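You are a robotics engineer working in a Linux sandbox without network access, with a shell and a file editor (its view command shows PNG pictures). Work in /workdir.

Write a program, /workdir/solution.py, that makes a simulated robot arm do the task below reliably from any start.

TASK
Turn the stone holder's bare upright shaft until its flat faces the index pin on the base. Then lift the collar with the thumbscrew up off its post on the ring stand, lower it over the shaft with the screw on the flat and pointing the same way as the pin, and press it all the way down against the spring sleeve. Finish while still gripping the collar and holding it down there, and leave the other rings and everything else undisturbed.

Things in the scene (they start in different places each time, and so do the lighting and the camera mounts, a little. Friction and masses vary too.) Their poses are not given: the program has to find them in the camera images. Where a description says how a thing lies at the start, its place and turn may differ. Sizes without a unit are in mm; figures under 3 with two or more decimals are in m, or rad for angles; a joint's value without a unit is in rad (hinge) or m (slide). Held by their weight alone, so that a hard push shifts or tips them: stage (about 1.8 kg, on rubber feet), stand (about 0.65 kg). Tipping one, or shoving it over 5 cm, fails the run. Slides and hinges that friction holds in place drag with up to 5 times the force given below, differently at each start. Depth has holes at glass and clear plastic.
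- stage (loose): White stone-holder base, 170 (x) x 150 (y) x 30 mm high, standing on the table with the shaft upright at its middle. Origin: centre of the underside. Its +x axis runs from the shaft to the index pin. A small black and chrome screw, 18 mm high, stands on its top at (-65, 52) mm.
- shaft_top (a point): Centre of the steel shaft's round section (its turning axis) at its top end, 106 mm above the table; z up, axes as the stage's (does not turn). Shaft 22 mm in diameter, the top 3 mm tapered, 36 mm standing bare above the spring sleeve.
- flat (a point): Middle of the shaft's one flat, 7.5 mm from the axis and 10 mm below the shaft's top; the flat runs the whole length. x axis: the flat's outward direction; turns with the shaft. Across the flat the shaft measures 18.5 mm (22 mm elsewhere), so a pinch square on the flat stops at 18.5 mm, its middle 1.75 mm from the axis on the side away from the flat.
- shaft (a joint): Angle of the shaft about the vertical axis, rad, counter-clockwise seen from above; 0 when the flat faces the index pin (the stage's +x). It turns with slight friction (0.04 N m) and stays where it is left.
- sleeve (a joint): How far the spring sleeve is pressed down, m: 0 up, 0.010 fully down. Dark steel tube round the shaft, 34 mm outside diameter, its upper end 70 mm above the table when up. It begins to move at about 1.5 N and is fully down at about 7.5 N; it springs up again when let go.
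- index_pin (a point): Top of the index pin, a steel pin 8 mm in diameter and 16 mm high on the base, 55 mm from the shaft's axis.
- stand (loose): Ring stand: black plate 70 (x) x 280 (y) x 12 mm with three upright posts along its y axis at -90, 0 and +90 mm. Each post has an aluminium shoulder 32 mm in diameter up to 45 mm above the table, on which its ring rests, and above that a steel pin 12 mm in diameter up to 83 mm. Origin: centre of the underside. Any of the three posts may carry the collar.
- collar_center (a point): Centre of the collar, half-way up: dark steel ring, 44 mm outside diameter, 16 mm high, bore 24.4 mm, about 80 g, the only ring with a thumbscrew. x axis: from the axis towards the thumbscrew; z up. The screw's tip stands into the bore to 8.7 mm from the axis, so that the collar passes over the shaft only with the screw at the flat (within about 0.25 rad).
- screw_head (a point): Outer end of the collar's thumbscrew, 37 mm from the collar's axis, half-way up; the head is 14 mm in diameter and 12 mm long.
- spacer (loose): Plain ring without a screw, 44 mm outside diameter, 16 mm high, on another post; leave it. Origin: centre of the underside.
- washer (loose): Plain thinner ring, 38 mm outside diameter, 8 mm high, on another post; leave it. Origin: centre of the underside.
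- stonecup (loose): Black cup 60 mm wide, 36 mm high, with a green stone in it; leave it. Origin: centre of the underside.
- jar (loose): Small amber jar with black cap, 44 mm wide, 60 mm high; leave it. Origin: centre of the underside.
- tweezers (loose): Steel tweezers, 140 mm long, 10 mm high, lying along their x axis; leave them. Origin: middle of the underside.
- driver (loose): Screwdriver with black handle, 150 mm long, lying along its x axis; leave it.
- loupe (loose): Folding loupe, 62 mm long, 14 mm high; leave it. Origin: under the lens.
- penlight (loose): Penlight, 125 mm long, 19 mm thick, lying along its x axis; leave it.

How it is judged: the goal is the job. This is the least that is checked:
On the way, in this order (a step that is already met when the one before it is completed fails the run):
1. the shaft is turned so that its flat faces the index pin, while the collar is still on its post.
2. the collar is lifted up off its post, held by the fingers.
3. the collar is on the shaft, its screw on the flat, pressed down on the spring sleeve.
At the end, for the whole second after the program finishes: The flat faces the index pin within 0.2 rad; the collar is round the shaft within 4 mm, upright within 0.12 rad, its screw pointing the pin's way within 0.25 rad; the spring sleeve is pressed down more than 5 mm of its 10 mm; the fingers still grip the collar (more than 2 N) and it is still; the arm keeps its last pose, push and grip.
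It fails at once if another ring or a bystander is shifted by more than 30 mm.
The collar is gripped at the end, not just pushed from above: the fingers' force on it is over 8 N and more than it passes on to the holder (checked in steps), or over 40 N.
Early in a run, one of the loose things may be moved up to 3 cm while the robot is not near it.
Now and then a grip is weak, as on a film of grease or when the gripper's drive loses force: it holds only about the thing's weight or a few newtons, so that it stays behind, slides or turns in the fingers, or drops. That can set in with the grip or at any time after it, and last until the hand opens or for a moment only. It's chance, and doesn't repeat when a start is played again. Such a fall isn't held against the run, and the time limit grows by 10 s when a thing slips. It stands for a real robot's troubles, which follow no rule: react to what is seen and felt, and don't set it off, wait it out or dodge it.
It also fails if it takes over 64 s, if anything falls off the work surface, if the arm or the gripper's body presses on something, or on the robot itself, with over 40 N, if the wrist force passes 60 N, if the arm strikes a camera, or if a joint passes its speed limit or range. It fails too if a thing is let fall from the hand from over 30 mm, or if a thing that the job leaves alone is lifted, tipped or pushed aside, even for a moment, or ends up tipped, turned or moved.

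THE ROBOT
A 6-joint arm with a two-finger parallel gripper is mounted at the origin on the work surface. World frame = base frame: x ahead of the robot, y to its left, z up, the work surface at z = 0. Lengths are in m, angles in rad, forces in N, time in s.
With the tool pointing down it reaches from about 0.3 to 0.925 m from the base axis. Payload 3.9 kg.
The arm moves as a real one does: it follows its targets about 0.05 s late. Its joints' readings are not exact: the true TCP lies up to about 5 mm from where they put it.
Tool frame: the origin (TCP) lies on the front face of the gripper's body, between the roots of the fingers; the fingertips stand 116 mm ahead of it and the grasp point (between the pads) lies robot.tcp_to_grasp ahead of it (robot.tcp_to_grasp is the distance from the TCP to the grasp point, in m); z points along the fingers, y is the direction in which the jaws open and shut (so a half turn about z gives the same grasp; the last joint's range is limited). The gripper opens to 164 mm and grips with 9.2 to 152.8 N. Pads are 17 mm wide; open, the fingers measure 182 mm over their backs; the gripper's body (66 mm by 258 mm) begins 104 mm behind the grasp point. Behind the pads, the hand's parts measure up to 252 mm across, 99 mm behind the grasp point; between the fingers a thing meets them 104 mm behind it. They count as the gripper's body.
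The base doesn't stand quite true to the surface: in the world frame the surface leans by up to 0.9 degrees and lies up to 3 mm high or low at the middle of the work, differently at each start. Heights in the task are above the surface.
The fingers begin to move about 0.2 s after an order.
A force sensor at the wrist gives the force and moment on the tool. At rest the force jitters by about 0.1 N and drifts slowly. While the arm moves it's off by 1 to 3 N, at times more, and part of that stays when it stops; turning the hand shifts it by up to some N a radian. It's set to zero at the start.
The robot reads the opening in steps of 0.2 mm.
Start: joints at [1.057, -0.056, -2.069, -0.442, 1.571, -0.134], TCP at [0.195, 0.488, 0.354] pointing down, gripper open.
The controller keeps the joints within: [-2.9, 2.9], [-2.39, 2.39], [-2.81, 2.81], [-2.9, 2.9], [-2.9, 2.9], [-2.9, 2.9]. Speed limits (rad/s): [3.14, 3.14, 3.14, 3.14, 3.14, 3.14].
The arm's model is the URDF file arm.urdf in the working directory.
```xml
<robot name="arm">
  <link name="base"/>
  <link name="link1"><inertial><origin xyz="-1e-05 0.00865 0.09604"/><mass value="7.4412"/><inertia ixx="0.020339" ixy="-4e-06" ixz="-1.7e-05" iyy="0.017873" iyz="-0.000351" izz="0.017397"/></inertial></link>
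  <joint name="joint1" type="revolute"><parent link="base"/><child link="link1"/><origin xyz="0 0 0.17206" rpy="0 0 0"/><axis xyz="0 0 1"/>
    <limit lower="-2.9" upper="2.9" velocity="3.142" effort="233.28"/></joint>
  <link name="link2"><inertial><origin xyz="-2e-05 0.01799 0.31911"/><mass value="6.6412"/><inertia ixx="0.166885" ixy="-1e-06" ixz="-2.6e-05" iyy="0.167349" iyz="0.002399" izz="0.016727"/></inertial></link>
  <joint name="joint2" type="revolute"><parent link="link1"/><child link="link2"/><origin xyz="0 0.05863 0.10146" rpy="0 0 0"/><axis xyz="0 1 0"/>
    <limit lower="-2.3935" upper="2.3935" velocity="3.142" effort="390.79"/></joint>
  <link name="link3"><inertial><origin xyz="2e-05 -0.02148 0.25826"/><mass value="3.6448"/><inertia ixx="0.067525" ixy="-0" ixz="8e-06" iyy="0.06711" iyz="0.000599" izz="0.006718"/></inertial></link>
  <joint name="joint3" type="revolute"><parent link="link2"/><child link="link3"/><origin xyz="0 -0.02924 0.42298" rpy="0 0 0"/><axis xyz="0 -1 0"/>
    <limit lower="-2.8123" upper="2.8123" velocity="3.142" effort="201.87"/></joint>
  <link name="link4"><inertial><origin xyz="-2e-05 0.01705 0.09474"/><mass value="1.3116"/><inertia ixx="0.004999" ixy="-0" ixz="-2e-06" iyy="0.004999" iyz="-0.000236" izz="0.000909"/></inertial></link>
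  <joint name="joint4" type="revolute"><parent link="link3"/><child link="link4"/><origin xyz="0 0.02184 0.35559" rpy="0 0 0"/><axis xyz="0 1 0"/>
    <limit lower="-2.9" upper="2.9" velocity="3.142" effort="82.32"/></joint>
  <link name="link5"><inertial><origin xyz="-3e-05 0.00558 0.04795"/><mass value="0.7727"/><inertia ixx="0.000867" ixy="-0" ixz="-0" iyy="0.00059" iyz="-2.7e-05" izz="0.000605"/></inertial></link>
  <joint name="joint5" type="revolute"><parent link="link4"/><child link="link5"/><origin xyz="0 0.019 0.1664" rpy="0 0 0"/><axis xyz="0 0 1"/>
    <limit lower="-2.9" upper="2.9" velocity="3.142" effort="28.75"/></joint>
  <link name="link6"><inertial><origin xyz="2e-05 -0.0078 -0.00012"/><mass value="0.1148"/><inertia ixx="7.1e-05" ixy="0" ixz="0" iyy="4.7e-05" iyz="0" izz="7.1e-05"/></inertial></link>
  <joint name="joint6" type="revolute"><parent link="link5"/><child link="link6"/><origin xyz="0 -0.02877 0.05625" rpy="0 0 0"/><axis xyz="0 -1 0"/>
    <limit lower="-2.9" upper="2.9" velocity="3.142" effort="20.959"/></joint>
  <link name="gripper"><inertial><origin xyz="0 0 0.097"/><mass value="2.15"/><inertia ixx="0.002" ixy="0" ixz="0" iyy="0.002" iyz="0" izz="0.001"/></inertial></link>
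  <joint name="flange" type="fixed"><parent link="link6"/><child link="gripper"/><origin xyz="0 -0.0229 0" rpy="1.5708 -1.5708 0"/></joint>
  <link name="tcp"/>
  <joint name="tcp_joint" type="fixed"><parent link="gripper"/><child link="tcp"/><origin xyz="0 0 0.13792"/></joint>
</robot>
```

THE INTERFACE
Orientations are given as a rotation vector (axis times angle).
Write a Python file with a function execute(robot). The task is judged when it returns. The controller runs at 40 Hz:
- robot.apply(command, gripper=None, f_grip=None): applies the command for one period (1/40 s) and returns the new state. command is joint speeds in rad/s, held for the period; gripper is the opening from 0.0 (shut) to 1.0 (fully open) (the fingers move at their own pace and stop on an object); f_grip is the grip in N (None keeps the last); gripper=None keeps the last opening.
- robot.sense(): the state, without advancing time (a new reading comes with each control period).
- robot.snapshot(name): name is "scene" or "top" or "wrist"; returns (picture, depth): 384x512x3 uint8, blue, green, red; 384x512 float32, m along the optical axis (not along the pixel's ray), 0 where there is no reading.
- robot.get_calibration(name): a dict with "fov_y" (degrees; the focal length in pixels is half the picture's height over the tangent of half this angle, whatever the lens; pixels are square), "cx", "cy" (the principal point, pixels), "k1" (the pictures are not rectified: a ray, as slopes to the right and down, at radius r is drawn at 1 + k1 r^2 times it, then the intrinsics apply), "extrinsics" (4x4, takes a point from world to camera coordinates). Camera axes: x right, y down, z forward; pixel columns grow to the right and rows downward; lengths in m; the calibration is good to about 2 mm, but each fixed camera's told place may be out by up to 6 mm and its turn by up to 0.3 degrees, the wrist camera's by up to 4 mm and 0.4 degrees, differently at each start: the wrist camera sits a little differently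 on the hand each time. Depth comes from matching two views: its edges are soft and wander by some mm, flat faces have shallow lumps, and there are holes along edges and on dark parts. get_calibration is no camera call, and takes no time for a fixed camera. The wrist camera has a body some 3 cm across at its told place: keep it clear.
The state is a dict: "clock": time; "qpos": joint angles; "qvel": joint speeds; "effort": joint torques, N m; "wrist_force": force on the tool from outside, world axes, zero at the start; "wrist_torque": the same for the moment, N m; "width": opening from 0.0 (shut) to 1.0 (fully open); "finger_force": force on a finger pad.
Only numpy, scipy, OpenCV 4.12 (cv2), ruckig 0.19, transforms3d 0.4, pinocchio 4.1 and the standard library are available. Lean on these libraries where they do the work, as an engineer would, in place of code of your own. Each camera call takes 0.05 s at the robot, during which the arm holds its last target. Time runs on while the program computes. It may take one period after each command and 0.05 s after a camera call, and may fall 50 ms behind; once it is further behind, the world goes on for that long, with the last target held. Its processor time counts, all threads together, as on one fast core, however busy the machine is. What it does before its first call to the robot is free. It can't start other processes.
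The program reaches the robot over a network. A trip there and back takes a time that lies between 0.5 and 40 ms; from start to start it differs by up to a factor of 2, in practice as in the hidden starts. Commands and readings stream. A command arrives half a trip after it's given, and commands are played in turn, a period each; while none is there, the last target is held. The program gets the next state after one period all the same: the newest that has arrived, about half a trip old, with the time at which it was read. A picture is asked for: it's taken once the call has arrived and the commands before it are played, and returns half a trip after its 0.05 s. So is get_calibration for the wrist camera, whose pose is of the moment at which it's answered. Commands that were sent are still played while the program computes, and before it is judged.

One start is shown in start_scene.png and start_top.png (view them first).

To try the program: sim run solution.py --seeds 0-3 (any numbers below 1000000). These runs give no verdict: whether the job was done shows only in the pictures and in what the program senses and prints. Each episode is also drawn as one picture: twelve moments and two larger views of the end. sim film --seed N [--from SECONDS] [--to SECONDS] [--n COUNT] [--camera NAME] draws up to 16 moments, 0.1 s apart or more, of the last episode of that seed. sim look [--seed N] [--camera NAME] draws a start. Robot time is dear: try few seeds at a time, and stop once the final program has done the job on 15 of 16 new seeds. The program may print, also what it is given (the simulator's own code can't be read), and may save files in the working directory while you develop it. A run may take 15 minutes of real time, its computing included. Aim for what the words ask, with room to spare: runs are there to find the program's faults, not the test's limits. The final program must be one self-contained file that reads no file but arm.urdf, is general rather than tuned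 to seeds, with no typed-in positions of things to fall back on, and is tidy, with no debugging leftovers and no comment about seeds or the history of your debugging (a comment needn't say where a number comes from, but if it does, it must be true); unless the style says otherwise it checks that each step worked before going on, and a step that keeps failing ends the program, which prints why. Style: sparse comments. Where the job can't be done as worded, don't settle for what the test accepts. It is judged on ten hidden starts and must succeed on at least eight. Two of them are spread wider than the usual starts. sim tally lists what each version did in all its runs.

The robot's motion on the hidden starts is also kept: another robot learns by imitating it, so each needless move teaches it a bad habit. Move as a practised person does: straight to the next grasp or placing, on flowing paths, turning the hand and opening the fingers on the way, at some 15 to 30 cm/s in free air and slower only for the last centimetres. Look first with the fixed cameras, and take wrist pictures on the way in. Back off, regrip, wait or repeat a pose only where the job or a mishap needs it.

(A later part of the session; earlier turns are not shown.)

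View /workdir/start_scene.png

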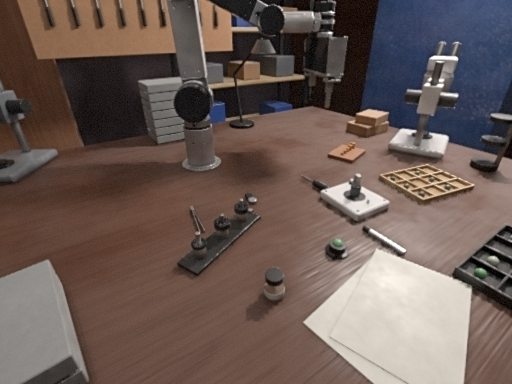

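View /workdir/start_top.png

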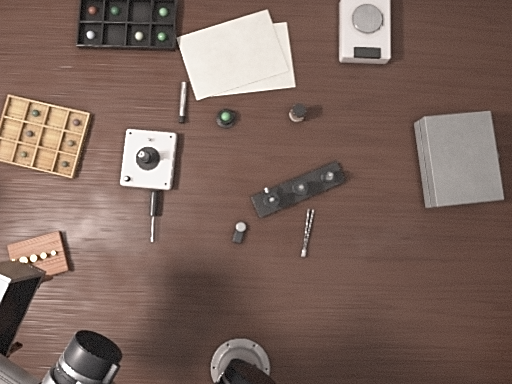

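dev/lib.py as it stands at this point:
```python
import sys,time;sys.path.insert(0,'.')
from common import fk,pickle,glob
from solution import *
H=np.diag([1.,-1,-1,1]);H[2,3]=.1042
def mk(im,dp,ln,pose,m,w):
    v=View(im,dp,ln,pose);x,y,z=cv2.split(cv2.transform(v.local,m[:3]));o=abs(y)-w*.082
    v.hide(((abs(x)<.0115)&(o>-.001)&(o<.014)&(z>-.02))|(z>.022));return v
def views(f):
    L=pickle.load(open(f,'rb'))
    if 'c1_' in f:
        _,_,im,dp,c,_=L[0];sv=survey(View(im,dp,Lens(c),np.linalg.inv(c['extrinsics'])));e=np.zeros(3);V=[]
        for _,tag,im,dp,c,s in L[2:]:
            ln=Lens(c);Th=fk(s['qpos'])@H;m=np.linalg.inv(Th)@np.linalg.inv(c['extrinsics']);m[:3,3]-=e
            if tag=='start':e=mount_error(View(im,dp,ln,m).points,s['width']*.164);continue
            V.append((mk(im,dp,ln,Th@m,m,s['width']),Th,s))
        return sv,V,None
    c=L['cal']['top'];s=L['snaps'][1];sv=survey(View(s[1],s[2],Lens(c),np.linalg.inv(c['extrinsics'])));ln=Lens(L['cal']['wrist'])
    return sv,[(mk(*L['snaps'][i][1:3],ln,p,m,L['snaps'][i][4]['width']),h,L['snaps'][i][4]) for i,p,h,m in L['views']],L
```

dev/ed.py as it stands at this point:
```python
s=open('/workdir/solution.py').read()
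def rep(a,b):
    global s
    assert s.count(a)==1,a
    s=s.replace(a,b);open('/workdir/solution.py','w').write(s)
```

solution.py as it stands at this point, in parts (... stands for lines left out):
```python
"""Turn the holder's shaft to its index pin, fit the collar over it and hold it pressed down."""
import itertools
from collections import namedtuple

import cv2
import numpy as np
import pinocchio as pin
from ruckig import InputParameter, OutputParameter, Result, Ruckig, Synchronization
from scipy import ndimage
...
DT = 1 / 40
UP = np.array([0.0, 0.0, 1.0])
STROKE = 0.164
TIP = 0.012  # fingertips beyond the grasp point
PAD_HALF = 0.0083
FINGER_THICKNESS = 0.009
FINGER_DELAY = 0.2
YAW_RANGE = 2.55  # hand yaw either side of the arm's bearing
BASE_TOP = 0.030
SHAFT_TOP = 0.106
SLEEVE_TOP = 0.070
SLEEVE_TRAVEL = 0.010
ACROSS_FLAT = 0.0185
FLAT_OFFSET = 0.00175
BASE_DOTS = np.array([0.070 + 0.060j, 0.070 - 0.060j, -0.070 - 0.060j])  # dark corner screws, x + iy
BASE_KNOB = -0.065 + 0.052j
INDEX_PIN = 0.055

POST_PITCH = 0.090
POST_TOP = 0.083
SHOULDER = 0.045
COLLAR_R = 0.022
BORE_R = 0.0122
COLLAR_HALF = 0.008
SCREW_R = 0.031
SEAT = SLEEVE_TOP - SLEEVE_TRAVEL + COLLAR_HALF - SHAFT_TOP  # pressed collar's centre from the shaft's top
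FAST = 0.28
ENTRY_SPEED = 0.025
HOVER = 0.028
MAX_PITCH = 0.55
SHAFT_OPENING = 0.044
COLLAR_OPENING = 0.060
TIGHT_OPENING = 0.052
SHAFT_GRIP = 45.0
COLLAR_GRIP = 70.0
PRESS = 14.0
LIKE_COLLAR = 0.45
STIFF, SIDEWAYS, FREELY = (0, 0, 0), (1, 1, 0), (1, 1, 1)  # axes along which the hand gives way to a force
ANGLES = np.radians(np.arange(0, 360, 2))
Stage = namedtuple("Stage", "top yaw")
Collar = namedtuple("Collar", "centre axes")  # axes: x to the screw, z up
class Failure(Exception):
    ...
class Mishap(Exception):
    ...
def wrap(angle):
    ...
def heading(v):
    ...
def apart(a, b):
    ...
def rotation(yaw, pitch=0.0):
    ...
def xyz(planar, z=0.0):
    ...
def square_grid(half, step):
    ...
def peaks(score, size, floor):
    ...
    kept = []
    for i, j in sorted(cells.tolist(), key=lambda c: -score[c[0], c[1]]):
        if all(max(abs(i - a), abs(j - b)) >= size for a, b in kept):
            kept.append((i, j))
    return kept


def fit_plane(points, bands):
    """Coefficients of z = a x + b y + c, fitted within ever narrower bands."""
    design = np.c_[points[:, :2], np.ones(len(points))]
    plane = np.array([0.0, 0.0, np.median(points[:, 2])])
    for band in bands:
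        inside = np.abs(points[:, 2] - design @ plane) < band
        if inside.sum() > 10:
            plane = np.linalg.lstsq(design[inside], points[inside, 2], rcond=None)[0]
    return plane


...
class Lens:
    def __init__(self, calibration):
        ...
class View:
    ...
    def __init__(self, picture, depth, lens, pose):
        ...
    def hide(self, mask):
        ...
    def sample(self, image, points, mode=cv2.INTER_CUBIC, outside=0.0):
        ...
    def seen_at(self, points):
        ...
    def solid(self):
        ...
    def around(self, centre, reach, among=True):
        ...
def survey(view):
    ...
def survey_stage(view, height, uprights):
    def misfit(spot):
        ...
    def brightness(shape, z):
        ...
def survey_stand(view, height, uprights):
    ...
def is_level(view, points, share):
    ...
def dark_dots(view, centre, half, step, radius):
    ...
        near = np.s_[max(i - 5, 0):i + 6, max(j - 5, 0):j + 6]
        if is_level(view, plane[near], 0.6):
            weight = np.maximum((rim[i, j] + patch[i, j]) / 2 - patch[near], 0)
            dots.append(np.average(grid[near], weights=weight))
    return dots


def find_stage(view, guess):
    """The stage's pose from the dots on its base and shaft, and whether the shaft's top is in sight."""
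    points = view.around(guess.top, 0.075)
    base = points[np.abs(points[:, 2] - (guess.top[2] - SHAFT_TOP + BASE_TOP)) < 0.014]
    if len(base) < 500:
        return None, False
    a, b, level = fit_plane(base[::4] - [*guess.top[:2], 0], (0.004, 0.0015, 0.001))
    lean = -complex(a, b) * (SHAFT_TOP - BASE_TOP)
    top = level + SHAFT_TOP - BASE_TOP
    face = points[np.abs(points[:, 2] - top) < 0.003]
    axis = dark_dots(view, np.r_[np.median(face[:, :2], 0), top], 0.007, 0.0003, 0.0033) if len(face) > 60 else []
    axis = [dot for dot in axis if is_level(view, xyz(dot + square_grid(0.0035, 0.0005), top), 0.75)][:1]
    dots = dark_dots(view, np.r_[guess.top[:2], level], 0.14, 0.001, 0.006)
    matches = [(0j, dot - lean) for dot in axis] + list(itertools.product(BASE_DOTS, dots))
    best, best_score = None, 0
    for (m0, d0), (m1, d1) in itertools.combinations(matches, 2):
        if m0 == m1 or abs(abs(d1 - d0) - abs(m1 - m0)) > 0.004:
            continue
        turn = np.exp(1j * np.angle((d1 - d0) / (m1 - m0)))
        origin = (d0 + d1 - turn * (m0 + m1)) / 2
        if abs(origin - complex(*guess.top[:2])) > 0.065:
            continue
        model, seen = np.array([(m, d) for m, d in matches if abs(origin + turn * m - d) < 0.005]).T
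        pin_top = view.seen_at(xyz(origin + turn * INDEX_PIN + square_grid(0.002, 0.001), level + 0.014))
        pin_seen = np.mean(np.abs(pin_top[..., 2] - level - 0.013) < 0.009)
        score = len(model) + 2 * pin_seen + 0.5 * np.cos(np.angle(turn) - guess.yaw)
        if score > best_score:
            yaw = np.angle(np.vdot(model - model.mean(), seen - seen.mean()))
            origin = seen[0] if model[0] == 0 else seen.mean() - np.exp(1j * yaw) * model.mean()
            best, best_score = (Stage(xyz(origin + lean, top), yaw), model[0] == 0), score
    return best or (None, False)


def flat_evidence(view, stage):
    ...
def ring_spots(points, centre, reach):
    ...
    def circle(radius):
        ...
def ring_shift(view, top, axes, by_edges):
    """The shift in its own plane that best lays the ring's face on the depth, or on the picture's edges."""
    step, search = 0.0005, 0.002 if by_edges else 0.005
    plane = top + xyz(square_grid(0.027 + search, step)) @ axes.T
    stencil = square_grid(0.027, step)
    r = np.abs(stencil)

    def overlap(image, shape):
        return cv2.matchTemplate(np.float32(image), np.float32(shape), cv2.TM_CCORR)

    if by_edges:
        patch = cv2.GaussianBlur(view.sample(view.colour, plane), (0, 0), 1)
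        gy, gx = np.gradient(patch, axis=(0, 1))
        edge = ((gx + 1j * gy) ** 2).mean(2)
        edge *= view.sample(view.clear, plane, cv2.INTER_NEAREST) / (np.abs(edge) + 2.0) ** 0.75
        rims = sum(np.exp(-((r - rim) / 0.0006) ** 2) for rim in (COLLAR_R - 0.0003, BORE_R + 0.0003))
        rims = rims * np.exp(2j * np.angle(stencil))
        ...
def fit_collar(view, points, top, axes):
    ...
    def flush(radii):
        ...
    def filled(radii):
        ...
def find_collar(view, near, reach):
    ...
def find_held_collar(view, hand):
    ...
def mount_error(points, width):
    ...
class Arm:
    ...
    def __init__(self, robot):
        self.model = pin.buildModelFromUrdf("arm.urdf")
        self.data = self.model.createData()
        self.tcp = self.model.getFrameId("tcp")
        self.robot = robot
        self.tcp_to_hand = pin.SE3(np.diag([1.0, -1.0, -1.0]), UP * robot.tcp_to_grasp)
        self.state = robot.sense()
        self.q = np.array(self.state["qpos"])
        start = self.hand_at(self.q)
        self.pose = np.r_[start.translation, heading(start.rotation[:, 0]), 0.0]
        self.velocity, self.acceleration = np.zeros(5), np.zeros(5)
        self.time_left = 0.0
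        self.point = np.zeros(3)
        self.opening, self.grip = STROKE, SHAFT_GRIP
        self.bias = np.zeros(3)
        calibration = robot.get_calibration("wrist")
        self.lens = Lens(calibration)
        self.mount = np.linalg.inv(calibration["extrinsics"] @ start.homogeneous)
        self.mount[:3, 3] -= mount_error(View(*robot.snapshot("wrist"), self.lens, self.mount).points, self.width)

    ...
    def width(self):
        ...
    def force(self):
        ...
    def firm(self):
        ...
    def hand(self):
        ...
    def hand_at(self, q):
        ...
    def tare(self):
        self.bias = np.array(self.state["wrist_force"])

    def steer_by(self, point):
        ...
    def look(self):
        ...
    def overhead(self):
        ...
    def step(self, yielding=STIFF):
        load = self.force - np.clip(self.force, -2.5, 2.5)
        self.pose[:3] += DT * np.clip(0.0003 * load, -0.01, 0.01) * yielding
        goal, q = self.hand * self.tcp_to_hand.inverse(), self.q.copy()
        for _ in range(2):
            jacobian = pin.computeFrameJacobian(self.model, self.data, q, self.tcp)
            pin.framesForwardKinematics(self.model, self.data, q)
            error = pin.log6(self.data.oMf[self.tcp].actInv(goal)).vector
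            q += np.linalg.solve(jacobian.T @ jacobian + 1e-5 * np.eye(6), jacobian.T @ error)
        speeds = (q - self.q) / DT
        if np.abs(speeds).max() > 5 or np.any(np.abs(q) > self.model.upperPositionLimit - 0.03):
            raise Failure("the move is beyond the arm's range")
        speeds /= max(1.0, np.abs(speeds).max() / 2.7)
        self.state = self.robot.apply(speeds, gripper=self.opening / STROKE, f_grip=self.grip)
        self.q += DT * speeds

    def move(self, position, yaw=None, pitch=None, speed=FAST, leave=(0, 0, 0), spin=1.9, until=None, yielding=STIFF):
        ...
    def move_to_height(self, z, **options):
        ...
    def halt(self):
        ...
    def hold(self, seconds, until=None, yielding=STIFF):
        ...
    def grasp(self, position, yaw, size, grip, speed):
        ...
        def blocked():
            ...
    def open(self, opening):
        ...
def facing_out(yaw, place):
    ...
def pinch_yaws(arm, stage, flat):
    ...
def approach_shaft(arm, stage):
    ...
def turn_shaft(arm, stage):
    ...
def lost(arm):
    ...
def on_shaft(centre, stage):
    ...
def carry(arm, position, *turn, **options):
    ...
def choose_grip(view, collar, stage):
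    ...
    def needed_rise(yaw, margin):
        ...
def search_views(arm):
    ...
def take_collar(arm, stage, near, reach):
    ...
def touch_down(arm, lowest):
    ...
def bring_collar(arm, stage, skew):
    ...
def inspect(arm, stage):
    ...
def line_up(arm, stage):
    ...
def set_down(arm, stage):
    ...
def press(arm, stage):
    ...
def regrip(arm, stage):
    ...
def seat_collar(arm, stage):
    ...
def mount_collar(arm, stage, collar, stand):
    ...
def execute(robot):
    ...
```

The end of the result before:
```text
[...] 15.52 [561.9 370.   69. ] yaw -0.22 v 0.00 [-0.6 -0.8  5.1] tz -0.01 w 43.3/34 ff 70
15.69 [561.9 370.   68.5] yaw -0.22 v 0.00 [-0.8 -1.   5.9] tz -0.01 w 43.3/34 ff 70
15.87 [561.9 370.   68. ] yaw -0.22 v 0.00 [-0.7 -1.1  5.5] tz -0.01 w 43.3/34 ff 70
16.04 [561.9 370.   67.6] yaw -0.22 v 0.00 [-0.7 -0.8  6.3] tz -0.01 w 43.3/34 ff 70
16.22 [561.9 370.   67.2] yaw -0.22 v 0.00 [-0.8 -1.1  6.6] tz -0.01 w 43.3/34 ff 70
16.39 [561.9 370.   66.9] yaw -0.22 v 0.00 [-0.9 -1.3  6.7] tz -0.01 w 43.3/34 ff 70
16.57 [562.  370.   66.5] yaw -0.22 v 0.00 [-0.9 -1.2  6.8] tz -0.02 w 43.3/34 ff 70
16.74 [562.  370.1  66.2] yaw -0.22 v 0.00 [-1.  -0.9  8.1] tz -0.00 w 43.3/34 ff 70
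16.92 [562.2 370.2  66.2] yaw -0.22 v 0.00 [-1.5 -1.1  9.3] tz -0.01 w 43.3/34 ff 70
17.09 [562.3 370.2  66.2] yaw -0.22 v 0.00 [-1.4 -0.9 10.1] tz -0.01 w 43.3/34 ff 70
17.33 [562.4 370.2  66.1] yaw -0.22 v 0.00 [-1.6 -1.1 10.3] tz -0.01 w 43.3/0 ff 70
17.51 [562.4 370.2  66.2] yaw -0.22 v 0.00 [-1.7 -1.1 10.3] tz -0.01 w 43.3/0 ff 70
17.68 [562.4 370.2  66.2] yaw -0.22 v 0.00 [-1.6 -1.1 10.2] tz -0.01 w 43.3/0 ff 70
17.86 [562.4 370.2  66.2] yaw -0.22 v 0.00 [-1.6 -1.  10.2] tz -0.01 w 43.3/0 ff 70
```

```bash
cd /workdir; cat > dev/t5.py <<'E'
from lib import *
for f in sorted(glob.glob('data/r_??????.pkl')):
    (st,co,mid),V,_=views(f);v=V[0][0];r,ok=find_stage(v,st);R=np.arange(.026,.040,.0001)
    P=r.top+xyz(np.exp(1j*ANGLES)[:,None]*R,-.076);g=v.sample(v.gray,P);z=np.nanmedian(v.seen_at(P)[...,2],0)-r.top[2]+.076
    print(np.percentile(R[np.gradient(g,axis=1).argmax(1)],[25,50,75])*1e3,z[[0,20,-1]]*1e3)
E
python dev/t5.py
```

```text
[34.2  35.25 36.4 ] [1.68 1.4  0.1 ]
[35.  35.4 35.8] [ 1.47  1.3  -0.02]
[34.7 35.2 35.7] [1.47 1.41 0.  ]
[35.  35.6 36.2] [ 1.47  1.3  -0.1 ]
[34.9 35.4 35.8] [ 1.21  1.15 -0.18]
```

```bash
cd /workdir; cat > dev/ed8.py <<'E'
from ed import rep
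rep("from collections import namedtuple","from collections import deque, namedtuple")
rep("        self.bias = np.zeros(3)\n","        self.bias = np.zeros(3)\n        self.readings = deque(maxlen=16)\n")
rep('self.bias = np.array(self.state["wrist_force"])','self.bias = np.median(self.readings, 0)')
rep("        self.q += DT * speeds\n",'        self.q += DT * speeds\n        self.readings.append(np.array(self.state["wrist_force"]))\n')
rep("BASE_KNOB =","BASE_DISC_R = 0.035\nBASE_KNOB =")
rep('''def find_stage(view, guess):
    """The stage's pose from the dots on its base and shaft,''','''def dark_disc(view, centre):
    """The centre of the dark disc round the sleeve, as a list of x + iy with at most one entry."""
    step, search, half = 0.001, 0.05, BASE_DISC_R + 0.003
    plane = centre + xyz(square_grid(search + half, step))
    gy, gx = np.gradient(np.log(view.sample(view.gray, plane, cv2.INTER_LINEAR) + 10))
    weight = (np.abs(view.seen_at(plane)[..., 2] - centre[2]) < 0.005) / (np.hypot(gx, gy) + 0.1)
    stencil = square_grid(half, step)
    rim = np.exp(-((np.abs(stencil) - BASE_DISC_R) / step) ** 2 + 1j * np.angle(stencil))
    score = (overlap(gx * weight, rim.real) + overlap(gy * weight, rim.imag)) / np.abs(rim).sum()
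    if score.max() < 0.13:
        return []
    shift = np.average(square_grid(search, step), weights=np.maximum(score - 0.85 * score.max(), 0))
    return [complex(*centre[:2]) + shift]


def find_stage(view, guess):
    """The stage's pose from the marks on its base and shaft,''')
rep('''
    def overlap(image, shape):
        return cv2.matchTemplate(np.float32(image), np.float32(shape), cv2.TM_CCORR)

''','')
rep('''def fit_plane(''','''def overlap(image, shape):
    return cv2.matchTemplate(np.float32(image), np.float32(shape), cv2.TM_CCORR)


def fit_plane(''')
rep('''    matches = [(0j, dot - lean) for dot in axis] + list(itertools.product(BASE_DOTS, dots))
    best, best_score = None, 0
''','''    middle = [dot - lean for dot in axis] or dark_disc(view, np.r_[guess.top[:2], level])
    matches = [(0j, spot) for spot in middle] + list(itertools.product(BASE_DOTS, dots))
    best, best_score = (Stage(xyz(middle[0] + lean, top), guess.yaw) if middle else None, bool(axis)), 0
''')
rep('''            origin = seen[0] if model[0] == 0 else seen.mean() - np.exp(1j * yaw) * model.mean()
            best, best_score = (Stage(xyz(origin + lean, top), yaw), model[0] == 0), score
    return best or (None, False)
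''','''            in_sight = bool(axis) and model[0] == 0
            origin = seen[0] if in_sight else seen.mean() - np.exp(1j * yaw) * model.mean()
            best, best_score = (Stage(xyz(origin + lean, top), yaw), in_sight), score
    return best
''')
E
python dev/ed8.py; cat > dev/t6.py <<'E'
from lib import *
import solution
dd=solution.dark_dots
for f in sorted(glob.glob('data/r_*')):
    if 'm.pkl' in f:continue
    (st,co,mid),V,_=views(f);row=[]
    for v,h,s in V:
        r,ok=find_stage(v,st);solution.dark_dots=lambda *a:[];r2,_=find_stage(v,st);solution.dark_dots=dd
        row.append('-' if r is None else '[%.0f %.2f%s %s]'%(apart(r.top,st.top)*1e3,wrap(r.yaw-st.yaw),'*'*int(ok),r2 and '%.1f'%(apart(r2.top,r.top)*1e3)))
    print(f[7:14],*row)
E
python dev/t6.py
```

```text
015917. [16 -0.03* 0.1] [16 -0.03* 0.1] [39 -0.03* 0.9] [39 -0.03* 0.9] [39 -0.04* 1.2] - [38 -0.03 0.2] [38 -0.03 0.8]
015917d [16 -0.03* 0.1] [16 -0.03* 0.1] [39 -0.03* 0.9] [39 -0.03* 0.9] [39 -0.04* 1.2] - [38 -0.03* 1.1] [38 -0.03* 1.3] [38 -0.03* 1.0] [38 -0.03 0.1] [39 -0.03 0.8]
023009d [1 -0.01* 0.1] [19 -0.01* 1.0] [19 -0.01* 0.5] [19 -0.01* 1.2] - [18 -0.02 0.4] [17 -0.01 0.6] [19 -0.01 0.2] [19 -0.01 0.8]
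025425. [25 -0.00* 0.5] [24 -0.00* 0.1] [25 -0.00* 0.7] - [24 -0.00 0.2] [25 -0.00 0.6]
025425d [25 -0.00* 0.5] [24 -0.00* 0.1] [25 -0.00* 0.8] - [24 -0.00 0.5] - [24 -0.00 0.1] [25 -0.00 0.5]
025425w [25 -0.00* 0.5] [24 -0.00* 0.1] [25 -0.00* 0.9] - - [24 -0.00 0.2] [25 -0.00 0.6]
029540d [2 -0.01* 0.1] [2 -0.01* 0.1] [28 -0.01* 0.5] [28 -0.01* 0.5] [28 -0.01* 1.0] - [30 -0.01* 1.3] [31 -0.01* 0.8] [35 -0.01 0.9] - [29 -0.01 0.2] [28 -0.01 0.7]
029606d [6 -0.01* 0.3] [6 -0.01* 0.2] [6 -0.01* 1.1] - - - [20 -0.01 0.0] [19 -0.01 0.5]
034770. [6 -0.01* 0.3] [5 -0.01* 0.1] [5 -0.01* 0.9] - [25 -0.01 0.4] [25 -0.01 0.6]
036007. [7 0.02* 0.3] [7 0.01* 0.5] [8 0.01 0.4] [21 0.01 0.6] [21 0.02 0.3] [21 0.01 0.6]
036007d [7 0.02* 0.3] [7 0.01* 0.5] [8 0.01 0.2] [21 0.01 0.5] - [21 0.01 0.0] [21 0.01 0.6]
036007w [7 0.02* 0.3] [7 0.01* 0.5] [8 0.01 0.2] [21 0.01 0.5] [21 0.01 0.1] [21 0.01 0.6] [21 0.01 0.4] [21 0.01 0.6]
046334d [3 0.02* 0.3] [3 0.02* 0.2] [3 0.02* 0.8] - [30 0.02 0.4] [24 0.02 0.4] [26 0.02 0.3] [27 0.02 0.7]
047810. [15 -0.01* 0.1] [15 -0.01* 0.1] [15 -0.01* 0.8] - [15 -0.01 0.1] [16 -0.01 0.4]
047810d [15 -0.01* 0.1] [15 -0.01* 0.1] [15 -0.01* 0.7] - [15 -0.01* 0.3] [15 -0.01* 0.4] [14 -0.01* 0.2] [15 -0.01 0.2] [15 -0.01 0.2]
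047810w [15 -0.01* 0.1] [15 -0.01* 0.1] [15 -0.01* 0.7] - [15 -0.01 0.1] [16 -0.01 0.5]
```

```bash
cd /workdir; md5sum solution.py; sim run solution.py --seeds 300-307 | grep -v 'printed:' | sed 's/peaks (.*limit)://'
```

```text
a659c5417559a769414303480c13fd04  solution.py
seed 300: ran (14.87 s)
   {'wrist_N': 13.48, 'joint_speed': 0.7}
    Turned the shaft by -1.12 rad.
    Collar -0.1 mm above its seat, screw -0.02 rad off the pin, push 13 N, grip 70 N.
    Done: holding the collar down on the sleeve.
seed 301: ran (8.04 s)
   {'wrist_N': 2.63, 'joint_speed': 0.42}
    Stopped: the wrist camera cannot make out the shaft.
seed 302: ran (15.04 s)
   {'wrist_N': 12.82, 'joint_speed': 0.64}
    Turned the shaft by -0.63 rad.
    Collar -0.5 mm above its seat, screw -0.00 rad off the pin, push 13 N, grip 70 N.
    Done: holding the collar down on the sleeve.
seed 303: ran (16.42 s)
   {'wrist_N': 13.39, 'joint_speed': 0.51}
    Turned the shaft by -1.15 rad.
    Collar 0.1 mm above its seat, screw -0.01 rad off the pin, push 12 N, grip 70 N.
    Done: holding the collar down on the sleeve.
seed 304: ran (16.72 s, 0.05 s of it while the program computed)
   {'wrist_N': 13.05, 'joint_speed': 0.54}
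    Turned the shaft by -0.66 rad.
    Collar -0.5 mm above its seat, screw 0.00 rad off the pin, push 14 N, grip 70 N.
    Done: holding the collar down on the sleeve.
seed 305: ran (14.6 s)
   {'wrist_N': 12.88, 'joint_speed': 0.59}
    Turned the shaft by -0.59 rad.
    Collar -0.1 mm above its seat, screw -0.00 rad off the pin, push 13 N, grip 70 N.
    Done: holding the collar down on the sleeve.
seed 306: ran (15.16 s)
   {'wrist_N': 12.52, 'joint_speed': 0.55}
    Turned the shaft by -1.12 rad.
    Collar -0.1 mm above its seat, screw 0.01 rad off the pin, push 13 N, grip 70 N.
    Done: holding the collar down on the sleeve.
seed 307: ran (14.72 s)
   {'wrist_N': 13.23, 'joint_speed': 0.58}
    Turned the shaft by -0.66 rad.
    Collar 0.1 mm above its seat, screw -0.00 rad off the pin, push 13 N, grip 70 N.
    Done: holding the collar down on the sleeve.
seed 300 drawn, picture: /workdir/pics/film_78_300.png
seed 301 drawn, picture: /workdir/pics/film_78_301.png
seed 302 drawn, picture: /workdir/pics/film_78_302.png
seed 303 drawn, picture: /workdir/pics/film_78_303.png
seed 304 drawn, picture: /workdir/pics/film_78_304.png
seed 305 drawn, picture: /workdir/pics/film_78_305.png
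seed 306 drawn, picture: /workdir/pics/film_78_306.png
seed 307 drawn, picture: /workdir/pics/film_78_307.png
8 run
```

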